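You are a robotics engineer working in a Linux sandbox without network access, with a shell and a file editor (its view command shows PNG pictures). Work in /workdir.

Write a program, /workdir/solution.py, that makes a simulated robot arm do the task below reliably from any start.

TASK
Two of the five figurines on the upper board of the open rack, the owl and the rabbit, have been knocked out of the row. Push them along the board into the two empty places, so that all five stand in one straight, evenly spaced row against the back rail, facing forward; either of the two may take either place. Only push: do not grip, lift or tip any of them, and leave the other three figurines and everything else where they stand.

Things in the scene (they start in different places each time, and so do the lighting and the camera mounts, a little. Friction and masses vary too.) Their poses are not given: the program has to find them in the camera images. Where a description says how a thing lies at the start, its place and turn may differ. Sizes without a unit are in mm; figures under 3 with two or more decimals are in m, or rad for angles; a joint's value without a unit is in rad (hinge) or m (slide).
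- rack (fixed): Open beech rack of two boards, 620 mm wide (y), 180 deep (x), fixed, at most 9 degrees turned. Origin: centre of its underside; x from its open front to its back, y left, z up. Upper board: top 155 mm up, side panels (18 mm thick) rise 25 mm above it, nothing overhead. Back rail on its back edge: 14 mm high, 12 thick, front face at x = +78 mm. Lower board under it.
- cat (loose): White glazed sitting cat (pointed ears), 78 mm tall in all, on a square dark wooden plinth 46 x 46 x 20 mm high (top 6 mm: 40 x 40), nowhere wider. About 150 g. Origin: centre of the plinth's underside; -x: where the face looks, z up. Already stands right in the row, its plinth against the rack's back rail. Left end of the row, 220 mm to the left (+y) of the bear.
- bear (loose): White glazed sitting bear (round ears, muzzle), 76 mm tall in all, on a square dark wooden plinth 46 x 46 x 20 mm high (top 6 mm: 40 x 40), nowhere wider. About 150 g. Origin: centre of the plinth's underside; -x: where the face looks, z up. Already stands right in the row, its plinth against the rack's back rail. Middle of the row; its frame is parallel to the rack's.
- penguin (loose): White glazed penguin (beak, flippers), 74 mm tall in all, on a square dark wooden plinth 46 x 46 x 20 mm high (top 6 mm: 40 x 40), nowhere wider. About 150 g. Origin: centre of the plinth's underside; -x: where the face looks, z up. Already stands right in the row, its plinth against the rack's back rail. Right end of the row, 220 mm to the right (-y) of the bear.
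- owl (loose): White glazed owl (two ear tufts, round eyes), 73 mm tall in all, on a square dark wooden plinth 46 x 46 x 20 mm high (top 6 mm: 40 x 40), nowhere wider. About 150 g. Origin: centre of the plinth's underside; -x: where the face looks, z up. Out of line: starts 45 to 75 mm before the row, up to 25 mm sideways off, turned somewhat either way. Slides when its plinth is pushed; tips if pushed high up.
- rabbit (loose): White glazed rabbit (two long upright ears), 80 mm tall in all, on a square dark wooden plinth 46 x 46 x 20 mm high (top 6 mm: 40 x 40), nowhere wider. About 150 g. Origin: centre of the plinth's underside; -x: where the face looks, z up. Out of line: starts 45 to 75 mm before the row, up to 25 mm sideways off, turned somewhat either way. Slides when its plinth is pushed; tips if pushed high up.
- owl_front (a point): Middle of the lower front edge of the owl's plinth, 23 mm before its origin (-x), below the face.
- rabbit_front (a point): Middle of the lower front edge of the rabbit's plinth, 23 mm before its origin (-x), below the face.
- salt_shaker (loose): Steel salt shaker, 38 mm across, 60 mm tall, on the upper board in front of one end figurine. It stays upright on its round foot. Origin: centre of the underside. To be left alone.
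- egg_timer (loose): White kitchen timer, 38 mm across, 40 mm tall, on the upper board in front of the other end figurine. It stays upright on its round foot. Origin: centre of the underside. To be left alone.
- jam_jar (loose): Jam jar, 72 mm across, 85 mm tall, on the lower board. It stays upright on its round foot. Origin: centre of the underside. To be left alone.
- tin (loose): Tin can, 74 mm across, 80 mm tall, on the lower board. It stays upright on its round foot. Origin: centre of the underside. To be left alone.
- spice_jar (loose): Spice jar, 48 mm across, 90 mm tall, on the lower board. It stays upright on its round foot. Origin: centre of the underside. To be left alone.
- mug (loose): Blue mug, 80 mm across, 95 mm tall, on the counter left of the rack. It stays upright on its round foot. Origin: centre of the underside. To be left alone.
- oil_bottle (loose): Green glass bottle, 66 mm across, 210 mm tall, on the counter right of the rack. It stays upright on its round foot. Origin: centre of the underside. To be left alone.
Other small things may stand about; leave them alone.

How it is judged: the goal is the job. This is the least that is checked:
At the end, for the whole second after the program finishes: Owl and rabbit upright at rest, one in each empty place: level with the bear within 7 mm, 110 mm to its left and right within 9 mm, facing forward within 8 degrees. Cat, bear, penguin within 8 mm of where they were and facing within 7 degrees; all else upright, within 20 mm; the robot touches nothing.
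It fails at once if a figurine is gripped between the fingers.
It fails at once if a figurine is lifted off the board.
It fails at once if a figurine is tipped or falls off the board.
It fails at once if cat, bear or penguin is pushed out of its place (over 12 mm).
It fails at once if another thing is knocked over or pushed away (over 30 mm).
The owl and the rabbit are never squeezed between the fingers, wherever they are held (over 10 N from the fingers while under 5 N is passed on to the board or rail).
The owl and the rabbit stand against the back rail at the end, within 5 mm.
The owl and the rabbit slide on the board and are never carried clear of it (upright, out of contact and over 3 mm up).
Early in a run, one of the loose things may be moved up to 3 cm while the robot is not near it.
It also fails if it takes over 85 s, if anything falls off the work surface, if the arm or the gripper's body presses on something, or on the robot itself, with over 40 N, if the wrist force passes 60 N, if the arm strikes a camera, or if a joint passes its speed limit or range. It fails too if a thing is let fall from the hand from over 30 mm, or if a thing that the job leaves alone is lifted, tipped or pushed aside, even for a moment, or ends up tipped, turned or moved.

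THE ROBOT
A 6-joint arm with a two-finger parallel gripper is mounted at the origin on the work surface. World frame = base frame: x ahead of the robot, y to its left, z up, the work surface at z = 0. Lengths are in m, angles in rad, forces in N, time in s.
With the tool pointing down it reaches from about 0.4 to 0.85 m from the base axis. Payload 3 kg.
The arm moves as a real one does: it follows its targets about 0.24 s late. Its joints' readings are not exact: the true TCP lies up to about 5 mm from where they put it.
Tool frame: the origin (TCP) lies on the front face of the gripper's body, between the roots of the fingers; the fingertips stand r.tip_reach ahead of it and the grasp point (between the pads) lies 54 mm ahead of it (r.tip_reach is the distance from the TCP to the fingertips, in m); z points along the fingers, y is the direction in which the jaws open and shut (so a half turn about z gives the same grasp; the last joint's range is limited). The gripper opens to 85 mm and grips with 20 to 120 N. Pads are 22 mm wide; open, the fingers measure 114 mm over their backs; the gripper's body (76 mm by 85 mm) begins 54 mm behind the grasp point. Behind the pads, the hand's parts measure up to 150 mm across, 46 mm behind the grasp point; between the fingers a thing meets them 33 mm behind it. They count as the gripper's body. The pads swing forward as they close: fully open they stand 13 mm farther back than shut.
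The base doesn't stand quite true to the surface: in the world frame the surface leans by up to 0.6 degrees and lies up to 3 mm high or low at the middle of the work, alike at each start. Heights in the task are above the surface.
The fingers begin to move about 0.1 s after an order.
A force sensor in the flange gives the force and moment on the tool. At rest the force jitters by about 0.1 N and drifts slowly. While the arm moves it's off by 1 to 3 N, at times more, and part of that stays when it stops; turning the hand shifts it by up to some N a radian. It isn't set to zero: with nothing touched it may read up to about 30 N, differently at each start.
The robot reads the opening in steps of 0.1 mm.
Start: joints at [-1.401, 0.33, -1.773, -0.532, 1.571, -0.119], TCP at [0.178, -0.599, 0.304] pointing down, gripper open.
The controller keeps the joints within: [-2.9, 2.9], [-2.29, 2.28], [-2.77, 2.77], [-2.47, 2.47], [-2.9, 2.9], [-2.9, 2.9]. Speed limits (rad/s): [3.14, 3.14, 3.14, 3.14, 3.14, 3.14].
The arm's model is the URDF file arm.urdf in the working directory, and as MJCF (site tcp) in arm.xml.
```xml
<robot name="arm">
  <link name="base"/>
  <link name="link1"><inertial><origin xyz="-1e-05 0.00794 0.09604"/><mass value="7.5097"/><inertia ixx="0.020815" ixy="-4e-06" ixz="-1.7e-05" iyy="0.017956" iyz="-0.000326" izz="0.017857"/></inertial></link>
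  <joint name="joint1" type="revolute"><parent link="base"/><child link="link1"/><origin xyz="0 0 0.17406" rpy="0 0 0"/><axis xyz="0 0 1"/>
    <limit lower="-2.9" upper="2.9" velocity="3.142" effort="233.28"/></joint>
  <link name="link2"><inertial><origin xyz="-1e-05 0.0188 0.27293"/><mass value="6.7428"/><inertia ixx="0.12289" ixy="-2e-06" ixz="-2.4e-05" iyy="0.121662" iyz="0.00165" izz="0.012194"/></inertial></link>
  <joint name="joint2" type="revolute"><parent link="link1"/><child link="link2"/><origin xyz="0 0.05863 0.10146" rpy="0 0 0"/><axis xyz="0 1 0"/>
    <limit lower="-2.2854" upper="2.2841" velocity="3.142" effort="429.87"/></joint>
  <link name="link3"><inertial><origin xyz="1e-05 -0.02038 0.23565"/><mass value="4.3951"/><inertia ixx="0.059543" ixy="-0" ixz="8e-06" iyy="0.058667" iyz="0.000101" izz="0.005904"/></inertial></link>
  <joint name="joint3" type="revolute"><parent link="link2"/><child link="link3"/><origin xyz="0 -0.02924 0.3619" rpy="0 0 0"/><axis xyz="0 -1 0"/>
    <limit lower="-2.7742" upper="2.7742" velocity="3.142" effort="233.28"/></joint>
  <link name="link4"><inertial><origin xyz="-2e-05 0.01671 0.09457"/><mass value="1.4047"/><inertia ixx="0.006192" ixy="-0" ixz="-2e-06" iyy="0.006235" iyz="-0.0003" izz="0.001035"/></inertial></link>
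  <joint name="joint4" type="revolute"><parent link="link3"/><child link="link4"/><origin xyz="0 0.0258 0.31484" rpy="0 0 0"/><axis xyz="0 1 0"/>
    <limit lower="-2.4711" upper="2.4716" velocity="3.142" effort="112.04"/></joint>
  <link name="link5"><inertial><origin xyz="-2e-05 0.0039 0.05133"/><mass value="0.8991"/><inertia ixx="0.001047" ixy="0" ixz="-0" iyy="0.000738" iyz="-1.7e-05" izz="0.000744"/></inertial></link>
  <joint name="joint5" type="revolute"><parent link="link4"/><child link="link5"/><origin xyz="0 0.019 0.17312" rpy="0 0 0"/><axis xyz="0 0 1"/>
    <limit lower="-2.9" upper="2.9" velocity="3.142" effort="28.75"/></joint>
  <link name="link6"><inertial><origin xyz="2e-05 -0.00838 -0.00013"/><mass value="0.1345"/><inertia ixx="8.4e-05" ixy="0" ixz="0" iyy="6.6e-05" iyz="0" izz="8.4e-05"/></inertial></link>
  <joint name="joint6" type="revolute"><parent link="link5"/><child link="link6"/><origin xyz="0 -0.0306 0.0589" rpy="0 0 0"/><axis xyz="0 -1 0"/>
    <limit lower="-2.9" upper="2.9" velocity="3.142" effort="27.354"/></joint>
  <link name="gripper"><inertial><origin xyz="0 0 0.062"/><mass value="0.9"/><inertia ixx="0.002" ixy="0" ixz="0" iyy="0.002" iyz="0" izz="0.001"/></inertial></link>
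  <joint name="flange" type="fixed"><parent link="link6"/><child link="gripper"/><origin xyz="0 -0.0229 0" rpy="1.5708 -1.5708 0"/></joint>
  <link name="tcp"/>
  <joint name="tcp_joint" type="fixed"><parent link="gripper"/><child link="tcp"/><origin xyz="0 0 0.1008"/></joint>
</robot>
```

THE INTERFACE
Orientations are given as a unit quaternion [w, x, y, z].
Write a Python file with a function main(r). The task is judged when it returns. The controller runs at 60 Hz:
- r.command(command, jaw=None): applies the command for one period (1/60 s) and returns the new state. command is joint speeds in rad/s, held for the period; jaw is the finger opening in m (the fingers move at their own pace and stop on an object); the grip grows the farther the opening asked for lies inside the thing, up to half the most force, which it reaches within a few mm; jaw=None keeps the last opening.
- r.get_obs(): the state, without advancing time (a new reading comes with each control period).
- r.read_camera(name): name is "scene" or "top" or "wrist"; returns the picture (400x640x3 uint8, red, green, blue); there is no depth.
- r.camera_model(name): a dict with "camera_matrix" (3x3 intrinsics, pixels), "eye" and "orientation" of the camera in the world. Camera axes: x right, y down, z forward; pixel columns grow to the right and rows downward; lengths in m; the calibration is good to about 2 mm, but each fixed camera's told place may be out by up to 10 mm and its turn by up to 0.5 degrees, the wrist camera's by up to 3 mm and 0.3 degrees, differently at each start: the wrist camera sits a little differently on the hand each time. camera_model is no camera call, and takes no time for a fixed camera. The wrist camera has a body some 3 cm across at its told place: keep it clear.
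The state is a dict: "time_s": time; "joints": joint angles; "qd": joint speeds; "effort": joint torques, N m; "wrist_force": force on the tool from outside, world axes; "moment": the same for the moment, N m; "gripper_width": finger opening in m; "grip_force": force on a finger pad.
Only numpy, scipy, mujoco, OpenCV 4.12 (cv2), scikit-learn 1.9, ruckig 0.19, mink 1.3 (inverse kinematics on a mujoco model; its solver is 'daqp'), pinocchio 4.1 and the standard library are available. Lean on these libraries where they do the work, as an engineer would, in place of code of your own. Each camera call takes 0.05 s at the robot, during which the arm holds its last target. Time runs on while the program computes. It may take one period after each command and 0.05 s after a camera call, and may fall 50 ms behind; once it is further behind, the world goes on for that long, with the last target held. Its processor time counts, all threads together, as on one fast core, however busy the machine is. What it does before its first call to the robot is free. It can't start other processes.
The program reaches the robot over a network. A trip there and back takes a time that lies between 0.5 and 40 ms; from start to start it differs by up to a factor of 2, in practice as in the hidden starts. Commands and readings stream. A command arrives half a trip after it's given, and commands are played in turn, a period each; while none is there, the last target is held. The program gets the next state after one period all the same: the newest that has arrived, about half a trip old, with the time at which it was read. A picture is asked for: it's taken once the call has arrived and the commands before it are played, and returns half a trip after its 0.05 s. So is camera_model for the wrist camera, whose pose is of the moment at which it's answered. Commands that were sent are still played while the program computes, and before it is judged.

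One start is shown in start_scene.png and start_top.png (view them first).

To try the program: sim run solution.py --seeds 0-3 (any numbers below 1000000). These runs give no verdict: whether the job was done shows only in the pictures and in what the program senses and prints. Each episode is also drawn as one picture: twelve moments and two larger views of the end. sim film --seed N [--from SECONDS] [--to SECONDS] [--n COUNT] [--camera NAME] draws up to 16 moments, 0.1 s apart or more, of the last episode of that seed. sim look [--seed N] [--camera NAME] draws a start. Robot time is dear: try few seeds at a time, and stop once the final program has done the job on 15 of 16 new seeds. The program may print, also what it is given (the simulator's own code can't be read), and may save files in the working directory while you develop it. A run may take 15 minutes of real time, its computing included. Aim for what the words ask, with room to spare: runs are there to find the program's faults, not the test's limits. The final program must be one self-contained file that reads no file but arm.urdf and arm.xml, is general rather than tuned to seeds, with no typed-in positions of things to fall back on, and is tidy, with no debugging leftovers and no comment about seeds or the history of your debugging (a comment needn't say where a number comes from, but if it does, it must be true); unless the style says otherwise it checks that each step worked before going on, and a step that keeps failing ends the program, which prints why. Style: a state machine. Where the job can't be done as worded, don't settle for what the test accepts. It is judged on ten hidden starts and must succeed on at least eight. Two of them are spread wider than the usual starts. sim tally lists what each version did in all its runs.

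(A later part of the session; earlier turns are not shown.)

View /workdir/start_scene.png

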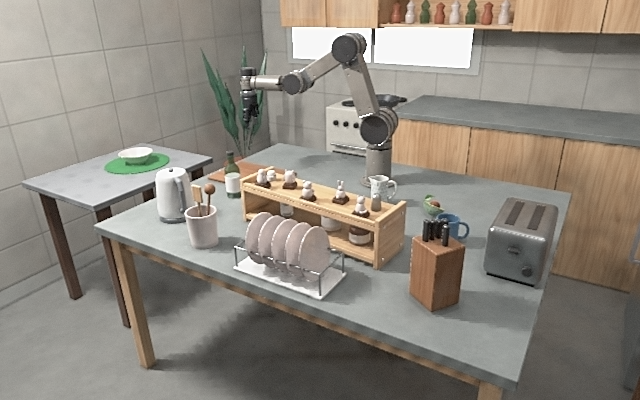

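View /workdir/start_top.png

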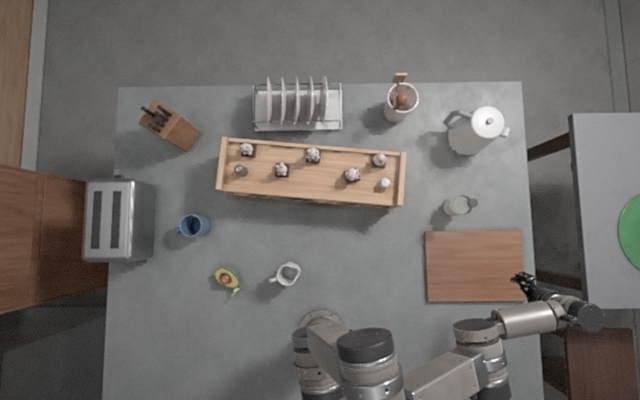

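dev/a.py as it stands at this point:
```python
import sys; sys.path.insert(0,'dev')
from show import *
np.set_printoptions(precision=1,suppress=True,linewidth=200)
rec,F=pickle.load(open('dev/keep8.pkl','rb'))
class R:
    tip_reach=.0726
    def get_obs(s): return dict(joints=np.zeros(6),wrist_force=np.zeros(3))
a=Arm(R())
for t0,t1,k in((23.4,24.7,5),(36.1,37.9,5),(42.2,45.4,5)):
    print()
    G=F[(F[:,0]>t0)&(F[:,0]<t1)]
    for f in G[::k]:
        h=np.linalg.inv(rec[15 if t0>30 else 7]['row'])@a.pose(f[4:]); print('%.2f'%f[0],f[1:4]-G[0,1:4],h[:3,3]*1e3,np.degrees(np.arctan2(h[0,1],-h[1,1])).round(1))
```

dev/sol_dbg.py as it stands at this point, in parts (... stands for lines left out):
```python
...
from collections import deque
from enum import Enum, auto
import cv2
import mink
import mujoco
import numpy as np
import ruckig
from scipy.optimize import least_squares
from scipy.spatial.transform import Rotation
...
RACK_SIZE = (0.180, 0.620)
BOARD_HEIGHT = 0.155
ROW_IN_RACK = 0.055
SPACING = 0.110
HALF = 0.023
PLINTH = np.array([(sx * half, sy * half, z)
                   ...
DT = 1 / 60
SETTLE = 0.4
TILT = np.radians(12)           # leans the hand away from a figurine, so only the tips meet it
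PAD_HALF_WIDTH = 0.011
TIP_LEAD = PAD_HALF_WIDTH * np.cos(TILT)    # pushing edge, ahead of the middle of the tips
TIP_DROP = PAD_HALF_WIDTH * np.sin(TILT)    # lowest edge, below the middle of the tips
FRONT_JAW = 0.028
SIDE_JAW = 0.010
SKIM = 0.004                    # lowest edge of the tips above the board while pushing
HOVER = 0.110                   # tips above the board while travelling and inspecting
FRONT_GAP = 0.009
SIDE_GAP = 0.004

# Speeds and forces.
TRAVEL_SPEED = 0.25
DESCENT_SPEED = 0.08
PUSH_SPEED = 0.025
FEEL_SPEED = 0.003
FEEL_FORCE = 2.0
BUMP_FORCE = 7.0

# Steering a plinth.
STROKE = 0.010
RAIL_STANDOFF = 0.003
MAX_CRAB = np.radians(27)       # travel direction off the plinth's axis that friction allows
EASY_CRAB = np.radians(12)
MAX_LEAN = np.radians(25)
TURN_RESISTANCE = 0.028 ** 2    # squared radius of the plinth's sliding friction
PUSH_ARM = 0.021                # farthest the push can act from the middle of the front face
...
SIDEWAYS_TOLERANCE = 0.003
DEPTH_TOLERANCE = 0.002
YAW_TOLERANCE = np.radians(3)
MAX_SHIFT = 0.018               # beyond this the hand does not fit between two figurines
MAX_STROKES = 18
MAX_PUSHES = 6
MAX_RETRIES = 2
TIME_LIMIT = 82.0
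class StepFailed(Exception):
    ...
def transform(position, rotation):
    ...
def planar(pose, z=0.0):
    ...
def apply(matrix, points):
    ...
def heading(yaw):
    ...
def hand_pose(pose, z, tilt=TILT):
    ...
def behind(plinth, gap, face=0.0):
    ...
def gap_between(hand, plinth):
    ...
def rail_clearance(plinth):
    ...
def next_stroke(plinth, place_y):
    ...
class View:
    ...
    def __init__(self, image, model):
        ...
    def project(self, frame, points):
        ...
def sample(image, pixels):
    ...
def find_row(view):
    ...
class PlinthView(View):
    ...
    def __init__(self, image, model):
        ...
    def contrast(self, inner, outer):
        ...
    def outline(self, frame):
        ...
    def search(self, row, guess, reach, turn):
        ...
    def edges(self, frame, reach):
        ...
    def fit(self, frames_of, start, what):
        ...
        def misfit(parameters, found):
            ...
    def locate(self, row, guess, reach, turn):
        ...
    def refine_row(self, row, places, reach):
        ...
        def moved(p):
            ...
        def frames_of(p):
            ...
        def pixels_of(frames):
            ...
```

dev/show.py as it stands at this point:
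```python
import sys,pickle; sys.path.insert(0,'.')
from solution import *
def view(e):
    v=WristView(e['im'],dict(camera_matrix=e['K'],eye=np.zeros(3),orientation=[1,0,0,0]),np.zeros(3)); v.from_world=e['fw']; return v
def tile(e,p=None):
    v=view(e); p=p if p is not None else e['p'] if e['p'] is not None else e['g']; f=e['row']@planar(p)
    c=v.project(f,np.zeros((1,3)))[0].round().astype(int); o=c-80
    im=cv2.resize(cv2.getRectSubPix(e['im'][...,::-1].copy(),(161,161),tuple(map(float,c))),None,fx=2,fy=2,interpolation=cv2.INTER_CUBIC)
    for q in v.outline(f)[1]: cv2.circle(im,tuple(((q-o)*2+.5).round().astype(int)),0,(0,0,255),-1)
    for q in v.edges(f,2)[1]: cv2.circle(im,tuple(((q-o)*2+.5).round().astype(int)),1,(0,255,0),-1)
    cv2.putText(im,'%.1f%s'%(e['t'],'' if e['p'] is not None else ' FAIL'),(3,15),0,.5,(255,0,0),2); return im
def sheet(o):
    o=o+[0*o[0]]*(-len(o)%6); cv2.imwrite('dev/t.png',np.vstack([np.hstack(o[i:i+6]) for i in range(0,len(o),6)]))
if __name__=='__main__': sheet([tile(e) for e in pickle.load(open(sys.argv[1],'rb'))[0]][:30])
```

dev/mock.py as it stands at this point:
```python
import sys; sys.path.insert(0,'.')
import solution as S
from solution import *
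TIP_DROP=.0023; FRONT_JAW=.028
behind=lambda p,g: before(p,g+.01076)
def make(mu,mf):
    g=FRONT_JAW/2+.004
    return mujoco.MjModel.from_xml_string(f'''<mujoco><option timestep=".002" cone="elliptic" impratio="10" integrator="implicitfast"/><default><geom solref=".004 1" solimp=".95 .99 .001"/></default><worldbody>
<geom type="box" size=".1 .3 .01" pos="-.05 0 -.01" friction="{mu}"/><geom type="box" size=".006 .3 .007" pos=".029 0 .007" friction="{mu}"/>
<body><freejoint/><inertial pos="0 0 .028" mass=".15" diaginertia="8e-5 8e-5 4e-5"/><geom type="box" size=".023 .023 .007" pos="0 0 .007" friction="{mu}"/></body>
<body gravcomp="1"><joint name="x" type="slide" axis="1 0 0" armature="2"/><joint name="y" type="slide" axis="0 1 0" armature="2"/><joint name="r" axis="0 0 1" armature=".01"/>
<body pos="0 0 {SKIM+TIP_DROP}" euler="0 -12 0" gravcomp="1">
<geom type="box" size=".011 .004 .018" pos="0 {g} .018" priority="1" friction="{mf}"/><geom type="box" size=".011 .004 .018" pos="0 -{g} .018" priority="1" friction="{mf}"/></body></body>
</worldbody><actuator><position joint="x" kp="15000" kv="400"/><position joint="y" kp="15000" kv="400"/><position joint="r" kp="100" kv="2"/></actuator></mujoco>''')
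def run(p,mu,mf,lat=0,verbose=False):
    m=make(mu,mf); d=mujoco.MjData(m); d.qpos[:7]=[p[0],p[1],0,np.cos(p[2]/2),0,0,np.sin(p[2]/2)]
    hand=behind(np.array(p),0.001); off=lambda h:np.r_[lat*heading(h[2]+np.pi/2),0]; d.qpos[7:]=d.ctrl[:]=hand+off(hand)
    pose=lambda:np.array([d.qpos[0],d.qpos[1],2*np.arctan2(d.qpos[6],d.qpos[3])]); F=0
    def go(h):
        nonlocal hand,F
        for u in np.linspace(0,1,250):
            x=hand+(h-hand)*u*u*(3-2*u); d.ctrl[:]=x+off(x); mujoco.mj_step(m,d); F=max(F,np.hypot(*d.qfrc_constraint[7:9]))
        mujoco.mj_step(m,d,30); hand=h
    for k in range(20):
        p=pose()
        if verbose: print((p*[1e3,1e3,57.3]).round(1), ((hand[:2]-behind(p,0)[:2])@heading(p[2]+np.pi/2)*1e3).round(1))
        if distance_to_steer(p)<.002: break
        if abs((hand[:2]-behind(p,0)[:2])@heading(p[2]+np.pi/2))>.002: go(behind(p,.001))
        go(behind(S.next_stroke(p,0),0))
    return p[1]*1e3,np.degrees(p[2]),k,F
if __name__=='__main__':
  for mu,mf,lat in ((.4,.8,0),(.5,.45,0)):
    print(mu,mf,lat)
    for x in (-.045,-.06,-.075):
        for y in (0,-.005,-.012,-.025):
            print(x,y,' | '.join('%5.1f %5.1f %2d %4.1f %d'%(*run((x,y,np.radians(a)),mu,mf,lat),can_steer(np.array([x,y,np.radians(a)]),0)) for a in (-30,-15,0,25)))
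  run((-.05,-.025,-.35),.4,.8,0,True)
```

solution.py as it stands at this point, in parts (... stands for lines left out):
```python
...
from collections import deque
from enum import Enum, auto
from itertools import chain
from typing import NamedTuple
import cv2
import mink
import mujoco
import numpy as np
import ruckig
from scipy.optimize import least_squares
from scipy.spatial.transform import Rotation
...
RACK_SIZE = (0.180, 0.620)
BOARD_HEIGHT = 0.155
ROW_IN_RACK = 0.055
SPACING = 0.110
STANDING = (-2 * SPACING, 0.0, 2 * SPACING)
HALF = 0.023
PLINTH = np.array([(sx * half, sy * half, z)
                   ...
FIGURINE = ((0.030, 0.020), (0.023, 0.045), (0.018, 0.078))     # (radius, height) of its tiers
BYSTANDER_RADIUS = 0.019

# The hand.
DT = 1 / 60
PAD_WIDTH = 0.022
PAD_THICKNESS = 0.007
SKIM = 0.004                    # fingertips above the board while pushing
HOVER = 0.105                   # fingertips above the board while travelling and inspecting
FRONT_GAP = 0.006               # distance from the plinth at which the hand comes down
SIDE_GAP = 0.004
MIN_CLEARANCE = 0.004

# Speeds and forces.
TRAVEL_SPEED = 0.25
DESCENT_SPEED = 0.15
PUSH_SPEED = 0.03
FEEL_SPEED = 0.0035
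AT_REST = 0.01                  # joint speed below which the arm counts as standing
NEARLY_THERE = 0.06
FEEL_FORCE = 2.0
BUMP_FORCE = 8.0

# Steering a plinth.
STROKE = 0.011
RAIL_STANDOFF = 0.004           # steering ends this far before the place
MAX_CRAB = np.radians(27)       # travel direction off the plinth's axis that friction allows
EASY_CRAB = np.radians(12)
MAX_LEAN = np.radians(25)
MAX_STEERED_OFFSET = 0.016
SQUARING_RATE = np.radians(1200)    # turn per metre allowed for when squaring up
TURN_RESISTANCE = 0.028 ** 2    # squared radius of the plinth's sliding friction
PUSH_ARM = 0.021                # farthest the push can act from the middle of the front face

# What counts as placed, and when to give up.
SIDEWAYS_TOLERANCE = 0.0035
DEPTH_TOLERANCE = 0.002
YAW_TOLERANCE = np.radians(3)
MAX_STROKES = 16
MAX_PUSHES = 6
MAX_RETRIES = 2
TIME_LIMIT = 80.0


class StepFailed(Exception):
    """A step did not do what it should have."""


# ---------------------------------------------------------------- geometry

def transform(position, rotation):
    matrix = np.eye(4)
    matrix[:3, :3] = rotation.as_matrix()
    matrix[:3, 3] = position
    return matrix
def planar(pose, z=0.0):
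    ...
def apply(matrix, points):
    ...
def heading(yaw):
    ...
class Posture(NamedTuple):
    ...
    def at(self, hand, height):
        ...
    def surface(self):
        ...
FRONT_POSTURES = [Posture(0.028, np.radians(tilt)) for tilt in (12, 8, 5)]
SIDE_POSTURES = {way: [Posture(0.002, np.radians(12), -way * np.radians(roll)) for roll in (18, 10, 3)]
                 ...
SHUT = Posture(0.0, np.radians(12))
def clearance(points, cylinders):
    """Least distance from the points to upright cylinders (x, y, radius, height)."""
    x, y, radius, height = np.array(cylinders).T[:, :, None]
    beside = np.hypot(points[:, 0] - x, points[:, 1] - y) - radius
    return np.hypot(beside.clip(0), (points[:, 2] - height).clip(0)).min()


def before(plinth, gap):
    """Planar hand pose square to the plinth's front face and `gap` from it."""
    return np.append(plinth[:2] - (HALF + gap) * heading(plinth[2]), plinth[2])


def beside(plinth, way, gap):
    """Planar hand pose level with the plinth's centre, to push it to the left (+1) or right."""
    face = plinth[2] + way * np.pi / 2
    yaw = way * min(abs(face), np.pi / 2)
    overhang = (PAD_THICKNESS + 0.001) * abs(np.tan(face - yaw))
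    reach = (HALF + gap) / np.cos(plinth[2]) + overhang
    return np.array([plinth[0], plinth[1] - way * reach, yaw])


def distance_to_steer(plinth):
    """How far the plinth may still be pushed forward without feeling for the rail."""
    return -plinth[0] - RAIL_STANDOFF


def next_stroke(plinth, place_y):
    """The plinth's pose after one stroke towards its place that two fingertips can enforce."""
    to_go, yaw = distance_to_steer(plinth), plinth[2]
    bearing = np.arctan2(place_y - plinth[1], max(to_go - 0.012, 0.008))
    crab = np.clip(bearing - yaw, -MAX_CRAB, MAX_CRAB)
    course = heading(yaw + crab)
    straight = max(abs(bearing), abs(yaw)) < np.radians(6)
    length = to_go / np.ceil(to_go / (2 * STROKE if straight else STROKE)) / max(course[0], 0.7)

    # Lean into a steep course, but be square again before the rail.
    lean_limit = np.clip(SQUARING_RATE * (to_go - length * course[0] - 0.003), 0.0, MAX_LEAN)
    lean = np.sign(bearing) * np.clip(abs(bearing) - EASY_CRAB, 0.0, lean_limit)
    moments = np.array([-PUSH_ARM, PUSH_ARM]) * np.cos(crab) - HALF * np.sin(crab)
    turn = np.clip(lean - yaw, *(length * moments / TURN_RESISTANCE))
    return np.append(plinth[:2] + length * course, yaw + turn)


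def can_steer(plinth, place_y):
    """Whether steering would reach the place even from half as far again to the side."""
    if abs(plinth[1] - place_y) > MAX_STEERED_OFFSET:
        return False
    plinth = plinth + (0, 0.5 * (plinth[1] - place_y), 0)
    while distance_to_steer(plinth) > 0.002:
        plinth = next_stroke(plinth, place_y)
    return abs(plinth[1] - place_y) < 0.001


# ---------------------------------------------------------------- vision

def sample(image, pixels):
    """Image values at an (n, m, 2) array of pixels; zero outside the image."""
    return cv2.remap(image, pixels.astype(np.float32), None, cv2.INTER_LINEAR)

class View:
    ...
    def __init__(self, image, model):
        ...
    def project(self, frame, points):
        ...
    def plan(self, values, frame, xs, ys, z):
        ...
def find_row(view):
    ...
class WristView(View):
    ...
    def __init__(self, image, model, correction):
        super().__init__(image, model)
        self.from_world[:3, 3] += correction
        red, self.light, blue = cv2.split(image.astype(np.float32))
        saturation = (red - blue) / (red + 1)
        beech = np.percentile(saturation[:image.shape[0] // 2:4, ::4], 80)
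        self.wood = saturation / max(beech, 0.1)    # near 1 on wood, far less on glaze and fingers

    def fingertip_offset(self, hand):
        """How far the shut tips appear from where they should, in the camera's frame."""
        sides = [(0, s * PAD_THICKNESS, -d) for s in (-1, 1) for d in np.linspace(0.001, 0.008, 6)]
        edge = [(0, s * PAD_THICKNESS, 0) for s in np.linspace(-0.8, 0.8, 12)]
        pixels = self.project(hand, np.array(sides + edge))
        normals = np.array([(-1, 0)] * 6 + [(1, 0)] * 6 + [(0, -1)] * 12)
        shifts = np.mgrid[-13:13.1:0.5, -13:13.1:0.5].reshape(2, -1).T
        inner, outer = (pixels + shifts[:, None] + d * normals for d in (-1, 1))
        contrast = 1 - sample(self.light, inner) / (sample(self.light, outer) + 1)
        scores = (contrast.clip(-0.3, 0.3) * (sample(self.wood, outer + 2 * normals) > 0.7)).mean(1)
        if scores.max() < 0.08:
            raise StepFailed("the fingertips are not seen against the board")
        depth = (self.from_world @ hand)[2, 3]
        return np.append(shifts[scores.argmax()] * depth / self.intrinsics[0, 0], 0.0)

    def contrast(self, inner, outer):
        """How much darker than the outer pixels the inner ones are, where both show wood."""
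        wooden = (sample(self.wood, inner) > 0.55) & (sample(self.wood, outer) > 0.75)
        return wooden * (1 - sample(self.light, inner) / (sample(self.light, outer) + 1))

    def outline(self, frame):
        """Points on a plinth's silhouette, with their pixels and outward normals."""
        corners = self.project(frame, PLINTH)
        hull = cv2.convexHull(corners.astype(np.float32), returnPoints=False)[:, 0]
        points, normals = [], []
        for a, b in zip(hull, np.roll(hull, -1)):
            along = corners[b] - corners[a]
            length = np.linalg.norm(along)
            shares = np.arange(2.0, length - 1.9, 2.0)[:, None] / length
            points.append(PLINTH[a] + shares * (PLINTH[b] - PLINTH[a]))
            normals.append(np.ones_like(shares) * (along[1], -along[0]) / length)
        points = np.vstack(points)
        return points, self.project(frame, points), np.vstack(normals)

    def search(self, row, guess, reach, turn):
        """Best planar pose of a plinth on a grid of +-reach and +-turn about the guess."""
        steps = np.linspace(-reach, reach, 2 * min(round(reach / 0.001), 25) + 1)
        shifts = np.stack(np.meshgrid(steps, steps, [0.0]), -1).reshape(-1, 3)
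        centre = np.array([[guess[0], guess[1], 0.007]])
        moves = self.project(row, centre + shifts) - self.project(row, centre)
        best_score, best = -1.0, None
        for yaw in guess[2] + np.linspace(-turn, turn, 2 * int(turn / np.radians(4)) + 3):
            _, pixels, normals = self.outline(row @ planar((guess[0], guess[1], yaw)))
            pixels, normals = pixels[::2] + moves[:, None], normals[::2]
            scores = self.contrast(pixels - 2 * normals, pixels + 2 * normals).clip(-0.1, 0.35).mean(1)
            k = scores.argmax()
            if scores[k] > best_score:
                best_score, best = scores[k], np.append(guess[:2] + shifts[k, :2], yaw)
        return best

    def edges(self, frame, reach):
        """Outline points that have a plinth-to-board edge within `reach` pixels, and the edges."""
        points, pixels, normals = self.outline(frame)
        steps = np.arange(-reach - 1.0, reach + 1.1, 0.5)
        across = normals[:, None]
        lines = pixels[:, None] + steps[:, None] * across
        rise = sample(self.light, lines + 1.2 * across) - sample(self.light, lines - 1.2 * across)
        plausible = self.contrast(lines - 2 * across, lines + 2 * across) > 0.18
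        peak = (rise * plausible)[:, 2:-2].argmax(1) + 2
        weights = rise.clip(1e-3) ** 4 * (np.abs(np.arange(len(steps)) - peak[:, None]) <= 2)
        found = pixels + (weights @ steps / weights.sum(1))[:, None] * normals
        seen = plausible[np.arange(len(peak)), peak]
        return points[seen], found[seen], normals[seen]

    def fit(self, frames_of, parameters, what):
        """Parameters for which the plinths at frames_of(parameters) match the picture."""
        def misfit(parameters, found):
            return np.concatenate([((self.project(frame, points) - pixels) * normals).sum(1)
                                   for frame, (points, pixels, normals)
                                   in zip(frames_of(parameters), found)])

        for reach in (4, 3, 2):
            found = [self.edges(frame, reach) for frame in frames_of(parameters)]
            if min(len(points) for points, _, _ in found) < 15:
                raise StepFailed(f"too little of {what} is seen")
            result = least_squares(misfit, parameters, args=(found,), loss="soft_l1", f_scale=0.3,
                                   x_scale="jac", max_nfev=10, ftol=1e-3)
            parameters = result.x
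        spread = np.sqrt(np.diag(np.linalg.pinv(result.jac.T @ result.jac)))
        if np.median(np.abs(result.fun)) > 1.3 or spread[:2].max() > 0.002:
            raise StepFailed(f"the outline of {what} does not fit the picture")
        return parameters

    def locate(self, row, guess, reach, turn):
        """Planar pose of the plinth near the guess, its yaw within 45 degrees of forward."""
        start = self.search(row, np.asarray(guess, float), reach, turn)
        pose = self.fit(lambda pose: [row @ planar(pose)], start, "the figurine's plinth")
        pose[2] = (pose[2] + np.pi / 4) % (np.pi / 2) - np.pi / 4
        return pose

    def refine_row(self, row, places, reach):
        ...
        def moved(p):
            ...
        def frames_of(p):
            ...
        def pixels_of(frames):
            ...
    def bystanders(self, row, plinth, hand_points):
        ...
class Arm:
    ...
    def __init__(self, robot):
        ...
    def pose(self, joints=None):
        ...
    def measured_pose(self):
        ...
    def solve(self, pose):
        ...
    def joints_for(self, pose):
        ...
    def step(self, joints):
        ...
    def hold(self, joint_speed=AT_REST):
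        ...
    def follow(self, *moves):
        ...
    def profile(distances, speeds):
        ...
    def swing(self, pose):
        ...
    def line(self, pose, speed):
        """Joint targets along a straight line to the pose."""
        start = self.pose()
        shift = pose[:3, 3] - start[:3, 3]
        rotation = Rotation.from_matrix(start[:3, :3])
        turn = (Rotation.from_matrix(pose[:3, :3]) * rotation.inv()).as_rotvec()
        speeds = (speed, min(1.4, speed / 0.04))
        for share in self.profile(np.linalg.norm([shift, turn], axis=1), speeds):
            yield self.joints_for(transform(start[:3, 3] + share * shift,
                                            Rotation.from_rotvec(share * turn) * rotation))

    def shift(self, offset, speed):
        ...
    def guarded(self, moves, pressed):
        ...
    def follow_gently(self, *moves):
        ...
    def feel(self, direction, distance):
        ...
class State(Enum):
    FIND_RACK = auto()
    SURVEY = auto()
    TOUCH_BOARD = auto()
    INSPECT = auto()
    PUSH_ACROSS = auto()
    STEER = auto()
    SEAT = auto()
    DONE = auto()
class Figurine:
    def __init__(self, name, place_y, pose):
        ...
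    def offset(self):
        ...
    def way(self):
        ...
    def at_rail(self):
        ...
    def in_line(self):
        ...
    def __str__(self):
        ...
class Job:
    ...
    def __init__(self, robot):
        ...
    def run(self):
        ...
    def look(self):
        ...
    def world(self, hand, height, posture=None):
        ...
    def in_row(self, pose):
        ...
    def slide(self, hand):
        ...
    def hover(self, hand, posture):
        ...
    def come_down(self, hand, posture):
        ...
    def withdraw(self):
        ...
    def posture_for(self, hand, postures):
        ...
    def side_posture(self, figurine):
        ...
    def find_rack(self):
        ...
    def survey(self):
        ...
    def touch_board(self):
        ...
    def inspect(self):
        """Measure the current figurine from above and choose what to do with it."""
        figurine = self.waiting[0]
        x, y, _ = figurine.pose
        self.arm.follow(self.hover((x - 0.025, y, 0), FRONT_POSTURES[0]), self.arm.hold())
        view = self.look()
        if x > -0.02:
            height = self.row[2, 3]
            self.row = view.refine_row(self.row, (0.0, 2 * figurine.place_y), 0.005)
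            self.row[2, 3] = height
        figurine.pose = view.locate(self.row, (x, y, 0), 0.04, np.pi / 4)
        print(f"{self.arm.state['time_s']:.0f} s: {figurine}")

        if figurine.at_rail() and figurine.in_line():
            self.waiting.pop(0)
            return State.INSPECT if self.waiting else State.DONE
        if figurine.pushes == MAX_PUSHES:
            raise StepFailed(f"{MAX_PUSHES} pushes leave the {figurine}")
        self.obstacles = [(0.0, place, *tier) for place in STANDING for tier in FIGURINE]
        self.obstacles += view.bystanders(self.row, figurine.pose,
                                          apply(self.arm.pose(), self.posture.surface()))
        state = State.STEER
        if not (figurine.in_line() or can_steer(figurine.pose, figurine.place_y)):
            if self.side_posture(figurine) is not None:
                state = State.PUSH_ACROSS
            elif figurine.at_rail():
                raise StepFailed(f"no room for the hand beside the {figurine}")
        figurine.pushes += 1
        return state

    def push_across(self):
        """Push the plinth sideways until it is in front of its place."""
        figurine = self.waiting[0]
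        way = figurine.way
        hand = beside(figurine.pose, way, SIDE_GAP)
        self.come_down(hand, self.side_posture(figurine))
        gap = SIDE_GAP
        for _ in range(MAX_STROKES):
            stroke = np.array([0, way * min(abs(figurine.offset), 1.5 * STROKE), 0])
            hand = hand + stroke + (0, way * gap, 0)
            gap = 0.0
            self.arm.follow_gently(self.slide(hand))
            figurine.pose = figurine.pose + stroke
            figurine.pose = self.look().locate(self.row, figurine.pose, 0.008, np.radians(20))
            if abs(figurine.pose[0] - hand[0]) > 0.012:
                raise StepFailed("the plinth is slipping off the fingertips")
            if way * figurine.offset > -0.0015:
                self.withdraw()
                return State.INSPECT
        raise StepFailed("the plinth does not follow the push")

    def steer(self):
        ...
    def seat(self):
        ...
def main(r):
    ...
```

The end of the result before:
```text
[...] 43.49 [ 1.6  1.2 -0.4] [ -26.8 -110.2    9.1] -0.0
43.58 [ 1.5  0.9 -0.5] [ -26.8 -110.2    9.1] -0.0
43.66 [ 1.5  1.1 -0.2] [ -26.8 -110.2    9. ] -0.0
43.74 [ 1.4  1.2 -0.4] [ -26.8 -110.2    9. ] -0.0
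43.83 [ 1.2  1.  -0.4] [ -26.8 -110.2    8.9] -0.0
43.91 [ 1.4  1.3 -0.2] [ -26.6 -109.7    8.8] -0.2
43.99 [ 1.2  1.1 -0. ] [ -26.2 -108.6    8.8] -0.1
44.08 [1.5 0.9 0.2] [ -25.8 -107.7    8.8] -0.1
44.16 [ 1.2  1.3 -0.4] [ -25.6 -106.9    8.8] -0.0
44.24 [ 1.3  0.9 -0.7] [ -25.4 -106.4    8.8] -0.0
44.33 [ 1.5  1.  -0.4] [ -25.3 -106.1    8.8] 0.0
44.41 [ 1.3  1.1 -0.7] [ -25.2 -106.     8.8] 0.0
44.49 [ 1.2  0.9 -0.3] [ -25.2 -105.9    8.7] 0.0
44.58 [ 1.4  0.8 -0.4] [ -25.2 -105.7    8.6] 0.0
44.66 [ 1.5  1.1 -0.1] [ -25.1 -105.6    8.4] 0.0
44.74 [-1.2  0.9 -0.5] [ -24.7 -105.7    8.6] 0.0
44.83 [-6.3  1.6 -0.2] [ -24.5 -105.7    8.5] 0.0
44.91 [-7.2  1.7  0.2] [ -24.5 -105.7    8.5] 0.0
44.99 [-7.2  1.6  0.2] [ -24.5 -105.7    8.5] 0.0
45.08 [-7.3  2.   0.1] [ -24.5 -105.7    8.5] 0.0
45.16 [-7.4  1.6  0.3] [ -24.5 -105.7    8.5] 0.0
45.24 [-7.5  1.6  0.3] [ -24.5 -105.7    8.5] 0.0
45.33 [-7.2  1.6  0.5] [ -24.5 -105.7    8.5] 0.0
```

```bash
cd /workdir; sed '/^def main/,$d' solution.py > dev/p3.py; cat >> dev/p3.py <<'E'
import pickle
def main(r):
    a=Arm(r); L=[]
    P=FRONT_POSTURES[0]
    a.follow(a.shift((0,0,.12),.25)); a.follow(a.swing(P.at((.5,-.1,0),.3)),a.hold())
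    st=a.step
    def step(j): st(j); L.append(np.r_[a.state['time_s'],a.target,a.state['joints'],a.state['effort'],a.pose()[:3,3],a.measured_pose()[:3,3]])
    a.step=step
    x=.5
    for sp in (.03,.012):
        for y,yaw in ((-.104,.12),(-.108,.24),(-.104,.12),(-.104,0),(-.1,0),(-.104,0)):
            x+=.009; a.follow(a.line(P.at((x,y,yaw),.3),sp),a.hold())
            for i in range(10): a.step(a.target)
    pickle.dump(np.array(L),open('dev/j.pkl','wb'))
E
sim run dev/p3.py --seeds 8 | head -3; cat > dev/a.py <<'E'
import pickle,numpy as np,cv2
L=pickle.load(open('dev/j.pkl','rb')); t=L[:,0]-L[0,0]
im=np.full((9*150,1900,3),255,np.uint8)
pairs=[(1+i,7+i) for i in range(6)]+[(19+i,22+i) for i in range(3)]
for k,(a,b) in enumerate(pairs):
    lo,hi=L[:,[a,b]].min(),L[:,[a,b]].max()
    for c,col in ((a,(0,0,255)),(b,(255,0,0))): cv2.polylines(im,[np.c_[t/t[-1]*1890,k*150+145-(L[:,c]-lo)/(hi-lo)*140].astype(np.int32)],False,col,1,cv2.LINE_AA)
    cv2.putText(im,'%d range %.4f  T %.1f'%(k+1,hi-lo,t[-1]),(5,k*150+15),0,.5,(0,0,0))
cv2.imwrite('dev/t.png',im)
E
python3 dev/a.py
```

View /workdir/dev/t.png

```text
seed 8: ran (19.92 s)
  peaks (forces smoothed over 0.04 s; joint_speed as a share of its limit): {'wrist_N': 2.7, 'joint_speed': 0.29}
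seed 8 drawn, picture: /workdir/pics/film_15_8.png
```

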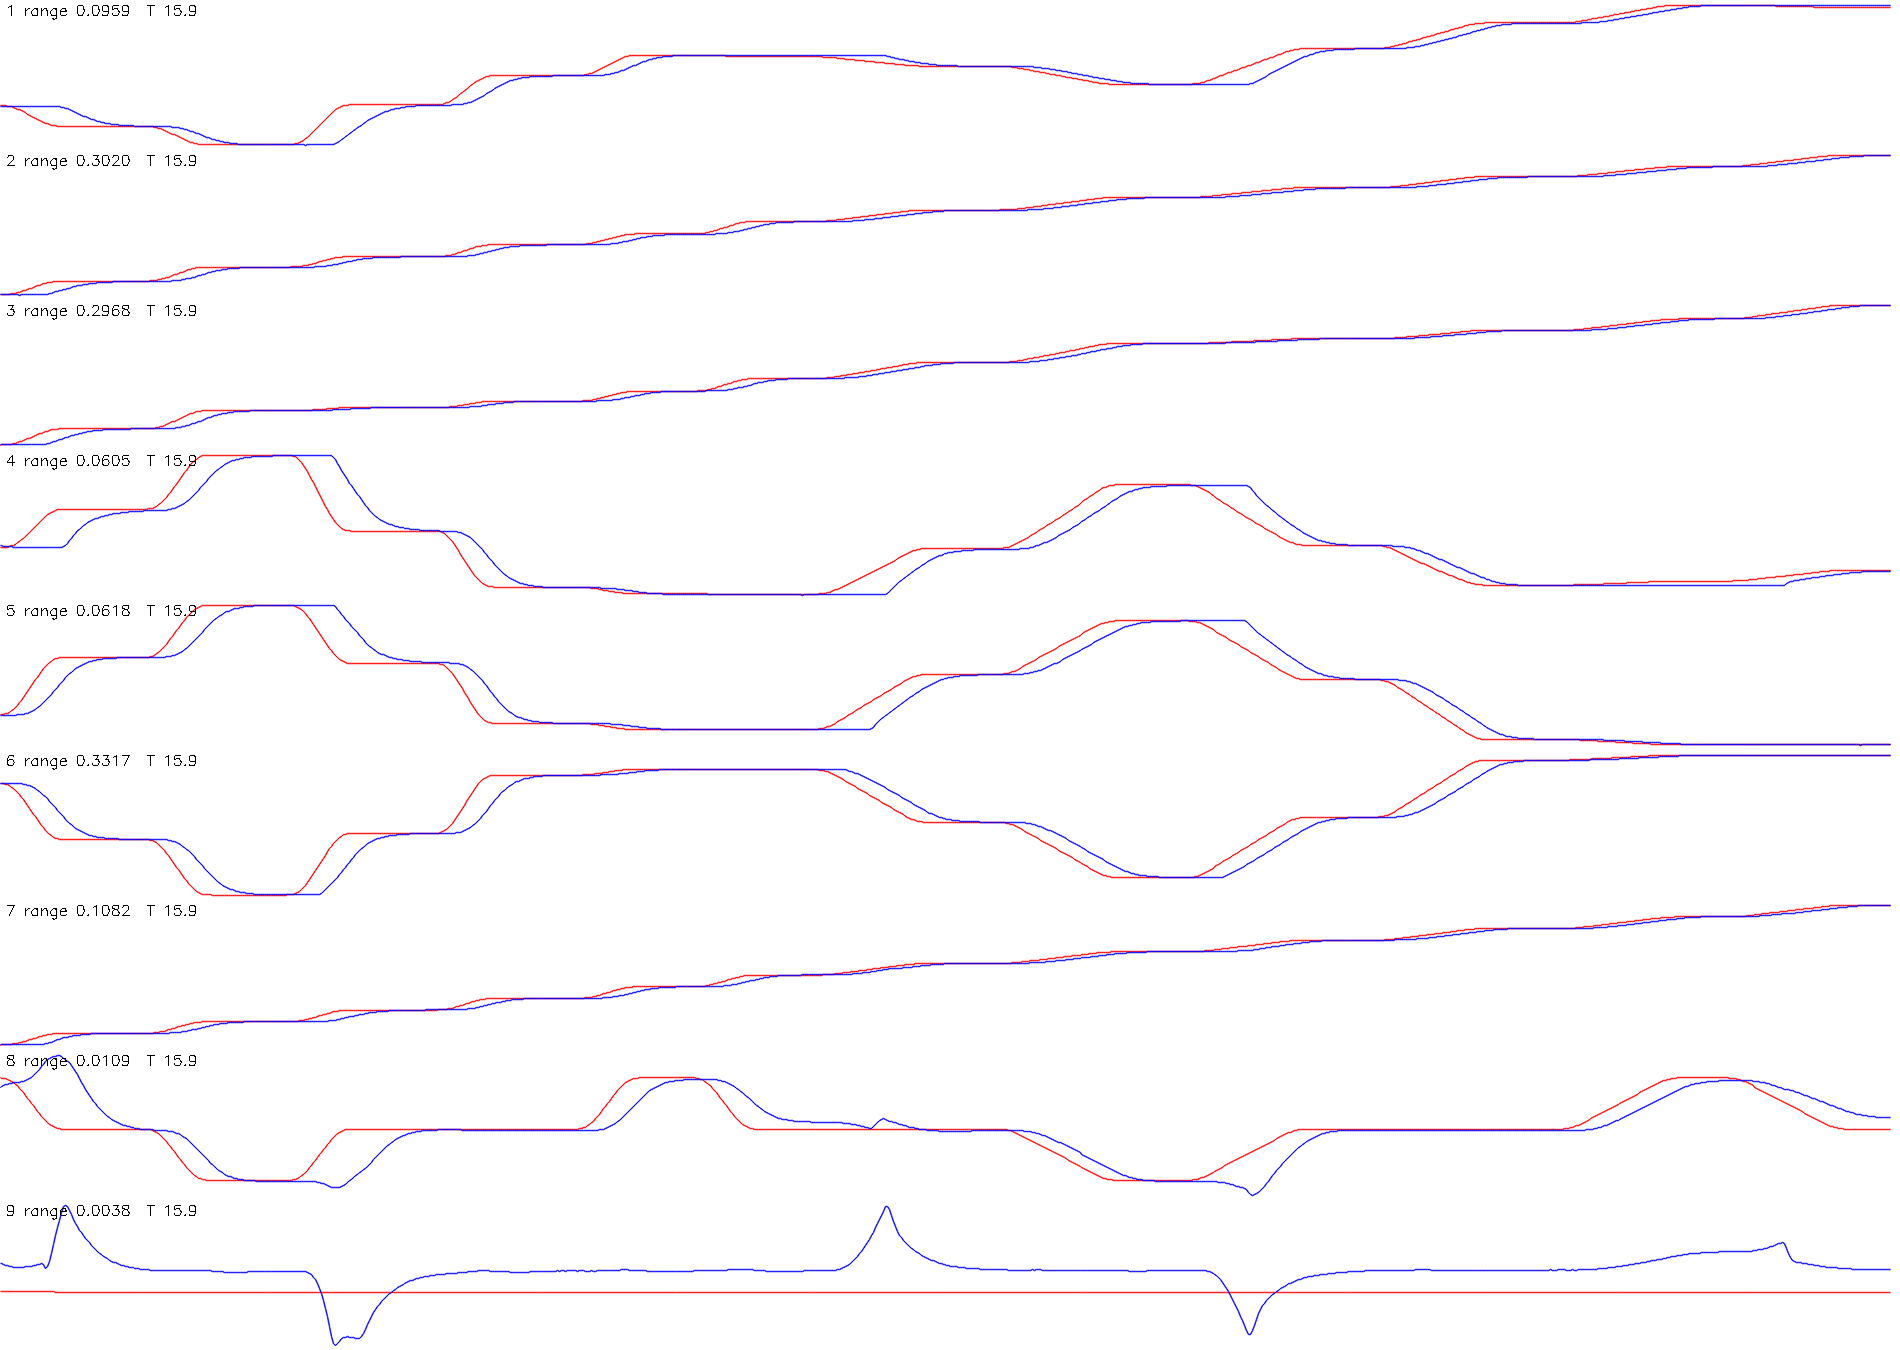

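```bash
cd /workdir; python3 - <<'E'
s=open('solution.py').read()
def rep(a,b):
    global s
    assert s.count(a)>=1,a
    s=s.replace(a,b)
def between(a,b,new):
    global s
    i=s.index(a); j=s.index(b,i); s=s[:i]+new+s[j:]
rep("SKIM = 0.004 ","SKIM = 0.0045")
rep("SIDE_GAP = 0.004\n","SIDE_GAP = 0.005\n")
rep("MIN_CLEARANCE = 0.004\n","MIN_CLEARANCE = 0.004\nINSPECT_OFFSET = (-0.055, 0.017)    # hand from plinth that puts the camera over its front edge\n")
rep("PUSH_SPEED = 0.03\n","PUSH_SPEED = 0.025\n")
rep("speeds = (speed, min(1.4, speed / 0.04))","speeds = (speed, min(1.4, speed / 0.1))")
between("MAX_CRAB =","TURN_RES","MAX_CRAB = np.radians(20)       # travel direction off the face's normal that friction allows\nMAX_STEERED_OFFSET = 0.012\nSTEERING_RESERVE = 0.003\n")
between("def next_stroke","# ------------------------------","""def next_stroke(plinth, place_y):
    \"\"\"The plinth's pose after one stroke that squares it and aims its front face at the place.\"\"\"
    to_go, yaw = distance_to_steer(plinth), plinth[2]
    front = before(plinth, 0.0)[:2]
    bearing = np.arctan2(place_y - front[1], max(to_go - 0.015, 0.008))
    straight = max(abs(bearing), abs(yaw)) < np.radians(6)
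    length = to_go / np.ceil(to_go / (2 * STROKE if straight else STROKE))

    # Turn no faster than a push from one fingertip can, given the push's sideways part.
    crab = np.clip(bearing - yaw, -MAX_CRAB, MAX_CRAB)
    moments = np.array([-PUSH_ARM, PUSH_ARM]) - HALF * np.tan(crab)
    turn = np.clip(-yaw, *(length * moments / (TURN_RESISTANCE + HALF ** 2)))
    middle = yaw + turn / 2
    course = np.clip(bearing, middle - MAX_CRAB, middle + MAX_CRAB)
    return np.append(front + length * heading(course) + HALF * heading(yaw + turn), yaw + turn)


def can_steer(plinth, place_y):
    \"\"\"Whether pushing the front face alone reaches the place, with some reserve.\"\"\"
    offset = plinth[1] - place_y
    plinth = plinth + (0, np.sign(offset) * STEERING_RESERVE, 0)
    while distance_to_steer(plinth) > 0:
        plinth = next_stroke(plinth, place_y)
    return abs(offset) < MAX_STEERED_OFFSET and abs(plinth[1] - place_y) < 0.001


""")
between("def distance_to_steer","def next_stroke",'''def distance_to_steer(plinth):
    """How far the plinth may go on without feeling for the rail; 0 if not worth a stroke."""
    distance = -plinth[0] - RAIL_STANDOFF
    return distance if distance > 0.002 else 0.0


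''')
between("        red, self.light, blue =","    def fingertip_offset",'''        red, green, blue = cv2.split(image.astype(np.float32))
        self.light = cv2.morphologyEx(green, cv2.MORPH_OPEN, np.ones((3, 3)))   # drops thin glints
        saturation = (red - blue) / (red + 1)
        beech = saturation[(saturation > 0.25) & (red > 100)]
        if beech.size < 5000:
            raise StepFailed("the board is not in the wrist picture")
        self.wood = saturation / np.median(beech[::16])     # near 1 on wood, far less on glaze

''')
rep('''    def outline(self, frame):
        """Points on a plinth's silhouette, with their pixels and outward normals."""''','''    def outline(self, frame, back):
        """Points on a plinth's silhouette, with or without its back; their pixels and normals."""''')
rep('''        points = np.vstack(points)
        return points, self.project(frame, points), np.vstack(normals)''','''        points, normals = np.vstack(points), np.vstack(normals)
        keep = back | (points[:, 0] < HALF - 0.004)
        return points[keep], self.project(frame, points[keep]), normals[keep]''')
rep("def search(self, row, guess, reach, turn):","def search(self, row, guess, reach, turn, back=True):")
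rep("self.outline(row @ planar((guess[0], guess[1], yaw)))","self.outline(row @ planar((guess[0], guess[1], yaw)), back)")
rep("def edges(self, frame, reach):","def edges(self, frame, reach, back):")
rep("self.outline(frame)\n","self.outline(frame, back)\n")
rep("def fit(self, frames_of, parameters, what):","def fit(self, frames_of, parameters, what, back=True):")
rep("self.edges(frame, reach)","self.edges(frame, reach, back)")
rep("for reach in (4, 3, 2):","for reach in (3, 2, 2):")
between('        start = self.search(row, np.asarray',"        pose[2] =",'''        back = guess[0] < -0.007    # any closer, the rail's edge would pass for the plinth's back
        pose = self.search(row, np.asarray(guess, float), reach, turn, back)
        if reach > 0.025:
            pose = self.search(row, pose, 0.005, np.radians(3), back)
        pose = self.fit(lambda pose: [row @ planar(pose)], pose, "the figurine's plinth", back)
''')
between("        x, y, _ = figurine.pose\n",'        print(f"{self.arm.state','''        hand = np.append(figurine.pose[:2] + INSPECT_OFFSET, 0.0)
        self.arm.follow(self.hover(hand, FRONT_POSTURES[0]), self.arm.hold())
        view = self.look()

        # Anchor the row on the place's two neighbours; its depth is seen well only from above.
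        local = self.in_row(view.refine_row(self.row, (0.0, 2 * figurine.place_y), 0.005))
        x, y, _ = apply(local, np.array([0.0, figurine.place_y, 0.0]))
        self.row = self.row @ planar((x if figurine.pose[0] > -0.02 else 0.0, y - figurine.place_y, 0))
        reach = 0.015 if figurine.pushes else 0.04
        figurine.pose = view.locate(self.row, figurine.pose, reach, np.radians(30))
''')
between("        way = figurine.way\n","    def seat",'''        hand = beside(figurine.pose, figurine.way, SIDE_GAP)
        self.come_down(hand, self.side_posture(figurine))
        self.arm.follow_gently(self.slide(hand + (0, figurine.way * SIDE_GAP - figurine.offset, 0)))
        figurine.pose[1] = figurine.place_y
        self.withdraw()
        return State.INSPECT

    def steer(self):
        """Push the plinth by its front face to just before the rail, looking between strokes."""
        figurine = self.waiting[0]
        hand = before(figurine.pose, FRONT_GAP)
        posture = self.posture_for(hand, FRONT_POSTURES)
        if posture is None:
            raise StepFailed(f"no room for the hand before the {figurine}")
        self.come_down(hand, posture)
        for _ in range(MAX_STROKES):
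            if distance_to_steer(figurine.pose) > 0:
                figurine.pose = self.look().locate(self.row, figurine.pose, 0.006, np.radians(12))
            if distance_to_steer(figurine.pose) == 0:
                return State.SEAT
            ahead, aside = (hand[:2] - before(figurine.pose, 0.0)[:2]) @ planar(figurine.pose)[:2, :2]
            if max(abs(ahead), abs(aside)) > 0.003:
                self.arm.follow_gently(self.slide(before(figurine.pose, 0.0005)))
                aside = 0.0
            figurine.pose = next_stroke(figurine.pose, figurine.place_y)
            hand = before(figurine.pose, 0.0, aside)
            self.arm.follow_gently(self.slide(hand))
        raise StepFailed("the plinth does not follow the push")

''')
between("def before(","def beside",'''def before(plinth, gap, aside=0.0):
    """Planar hand pose square to the plinth's front face, `gap` from it and `aside` to the left."""
    return np.append(apply(planar(plinth), np.array([-HALF - gap, aside, 0.0]))[:2], plinth[2])


''')
rep("(HALF + gap) / np.cos(plinth[2]) + overhang","HALF / np.cos(plinth[2]) + overhang + gap")
rep("MAX_STROKES = 16","MAX_STROKES = 14")
open('solution.py','w').write(s)
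E
sed -i 's/v.outline(f)/v.outline(f,e["g"][0]<-.007)/; s/v.edges(f,2)/v.edges(f,2,e["g"][0]<-.007)/' dev/show.py
cat > dev/re.py <<'E'
import sys; sys.path.insert(0,'dev')
from show import *
np.set_printoptions(precision=1,suppress=True,linewidth=200)
o=[]
for e in pickle.load(open(sys.argv[1],'rb'))[0]:
    try: p=view(e).locate(e['row'],e['g'],e['reach'],e['turn']); print('%.1f'%e['t'],p*[1e3,1e3,57.3],(p-e['p'])*[1e3,1e3,57.3]); o.append(tile(e,p))
    except StepFailed as x: print(e['t'],x)
sheet(o)
E
mv dev/re.py dev/redo.py; python3 dev/redo.py dev/keep8.pkl;  sed -i 's/for y in (0,-.005,-.012,-.025)/for y in (0,-.005,-.01)/' dev/mock.py; sed -i 's/SKIM+TIP_DROP/.0068/' dev/mock.py; python3 dev/mock.py
```

```text
3.0 [-69.6 125.1  21.3] [0.  0.1 0. ]
3.0 [ -58.7 -106.6  -12.9] [-0.1  0.  -0.2]
11.6 [-68.6 126.7  21.5] [ 0.  0. -0.]
16.0 [-67.9 110.8  21.5] [ 0. -0.  0.]
19.2 [-68.3 110.4  21.7] [0. 0. 0.]
21.9 [-69.  111.2  21.6] [-0.  0. -0.]
23.4 [-58.  111.4  13.3] [-0.  0. -0.]
24.6 [-46.9 111.4   2.1] [-0.   0.1  0. ]
25.9 [-25.2 110.9  -0.1] [-0.  0.  0.]
27.3 [ -2.8 109.3  -0.7] [ 1.   0.1 -0.8]
31.8 [  0.4 108.6  -0.2] [-0.  -0.  -0.3]
33.6 [ -59.8 -105.6  -12. ] [-0.   0.1  0. ]
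36.1 [ -59.8 -105.1  -12.5] [-0.  0. -0.]
37.8 [ -49.9 -102.1   -0.3] [-0.   0.1 -0. ]
39.2 [ -40.2 -103.3   -0.9] [-0.  0. -0.]
40.1 [ -31.  -104.8   -3.4] [-0.  0. -0.]
41.2 [ -22.1 -106.4   -7. ] [-0.   0.1  0. ]
42.2 [ -12.5 -108.9   -7.2] [-0.   0.1  0. ]
43.3 [  -1.2 -105.8   -2.5] [ 0.4  0.1 -2. ]
47.0 [  -2.6 -103.6    1.4] [-3.   0.4  1.3]
51.3 [   7.2 -105.3    0.2] [ 0.1 -0.2 -0.6]
52.0 [  -0.3 -108.9    0.4] [-0.   1.   0.1]
55.4667 the outline of the figurine's plinth does not fit the picture
0.4 0.8 0
-0.045 0  -0.2  -0.0  4  2.0 1 |   0.9   0.0  4  0.9 1 |   0.0   0.0  2  0.0 1 |  -0.4   0.0  4  1.5 1
-0.045 -0.005  -5.3  -5.6  4  1.4 0 |  -0.8  -0.0  4  1.0 1 |  -1.5  -0.0  5  0.9 1 |  -4.0  -0.0  5  1.7 1
-0.045 -0.01  -9.4  -7.4  4  1.6 0 |  -2.2  -0.0  4  1.4 1 |  -4.4  -0.0  5  1.3 1 |  -9.9  -0.0  5  1.8 0
-0.06 0  -1.5  -0.0  6  1.5 1 |   0.1   0.0  4  1.2 1 |   0.0   0.0  3  0.0 1 |   0.2   0.0  5  1.2 1
-0.06 -0.005  -2.4  -0.0  6  1.5 1 |  -1.2  -0.0  5  1.1 1 |  -1.0  -0.0  6  1.0 0 |  -2.0  -0.0  6  1.5 1
-0.06 -0.01  -6.3  -0.0  6  1.4 1 |  -1.7  -0.0  6  1.2 1 |  -3.3   0.0  6  1.1 1 |  -7.2  -0.0  6  1.2 1
-0.075 0  -1.1   0.0  7  1.6 1 |   0.1   0.0  5  1.1 1 |   0.0  -0.0  4  0.0 1 |   0.9  -0.0  6  1.4 1
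-0.075 -0.005  -1.5   0.0  7  1.4 1 |  -2.0   0.0  7  1.1 1 |  -1.0  -0.0  6  1.2 0 |  -0.6  -0.0  7  1.2 1
-0.075 -0.01  -3.3   0.0  7  1.4 1 |  -1.7  -0.0  8  1.3 0 |  -4.0  -0.0  8  1.3 1 |  -5.0  -0.0  8  1.4 1
0.5 0.45 0
-0.045 0  -2.5  -0.0  4  1.8 1 |  -0.8  -0.0  3  1.0 1 |  -0.0  -0.0  2  0.0 1 |   1.4   0.0  4  1.7 1
-0.045 -0.005  -9.0  -5.9  4  1.8 0 |  -1.2  -0.0  4  0.8 1 |  -2.2  -0.0  5  0.8 1 |  -3.1  -0.0  5  1.7 1
-0.045 -0.01 -13.6  -6.8  4  1.6 0 |  -6.2  -0.0  5  0.8 1 |  -5.6   0.0  5  0.9 1 |  -7.9  -0.0  5  1.6 0
-0.06 0  -1.7  -0.0  6  1.7 1 |  -0.2  -0.0  4  0.9 1 |  -0.0  -0.0  3  0.0 1 |   1.7  -0.0  6  1.1 1
-0.06 -0.005  -6.2  -0.0  6  1.5 1 |  -1.3   0.0  6  0.7 1 |  -1.3  -0.0  6  0.8 0 |  -0.9  -0.0  6  1.3 1
-0.06 -0.01 -11.5  -0.0  6  1.4 1 |  -4.5  -0.0  6  0.9 1 |  -4.2  -0.0  6  0.9 1 |  -5.1  -0.0  6  1.2 1
-0.075 0  -1.3  -0.0  7  1.8 1 |  -0.1  -0.0  5  0.9 1 |  -0.0  -0.0  4  0.0 1 |   1.1  -0.0  6  1.4 1
-0.075 -0.005  -5.2  -0.0  8  1.7 1 |  -2.0  -0.0  8  0.6 1 |  -1.5  -0.0  6  0.9 0 |  -1.1   0.0  7  1.3 1
-0.075 -0.01  -9.8   0.0  8  1.7 1 |  -4.1   0.0  8  0.8 0 |  -4.6  -0.0  8  0.9 1 |  -4.1  -0.0  8  1.6 1
[-50.  -25.  -20.1] -0.0
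[-40.8 -24.7 -15. ] 2.1
[-31.7 -23.6  -9.9] 2.1
[-22.6 -21.7  -4.8] 2.2
[-13.7 -19.   -0. ] 2.1
[ -4.6 -17.5  -0. ] 1.8
```

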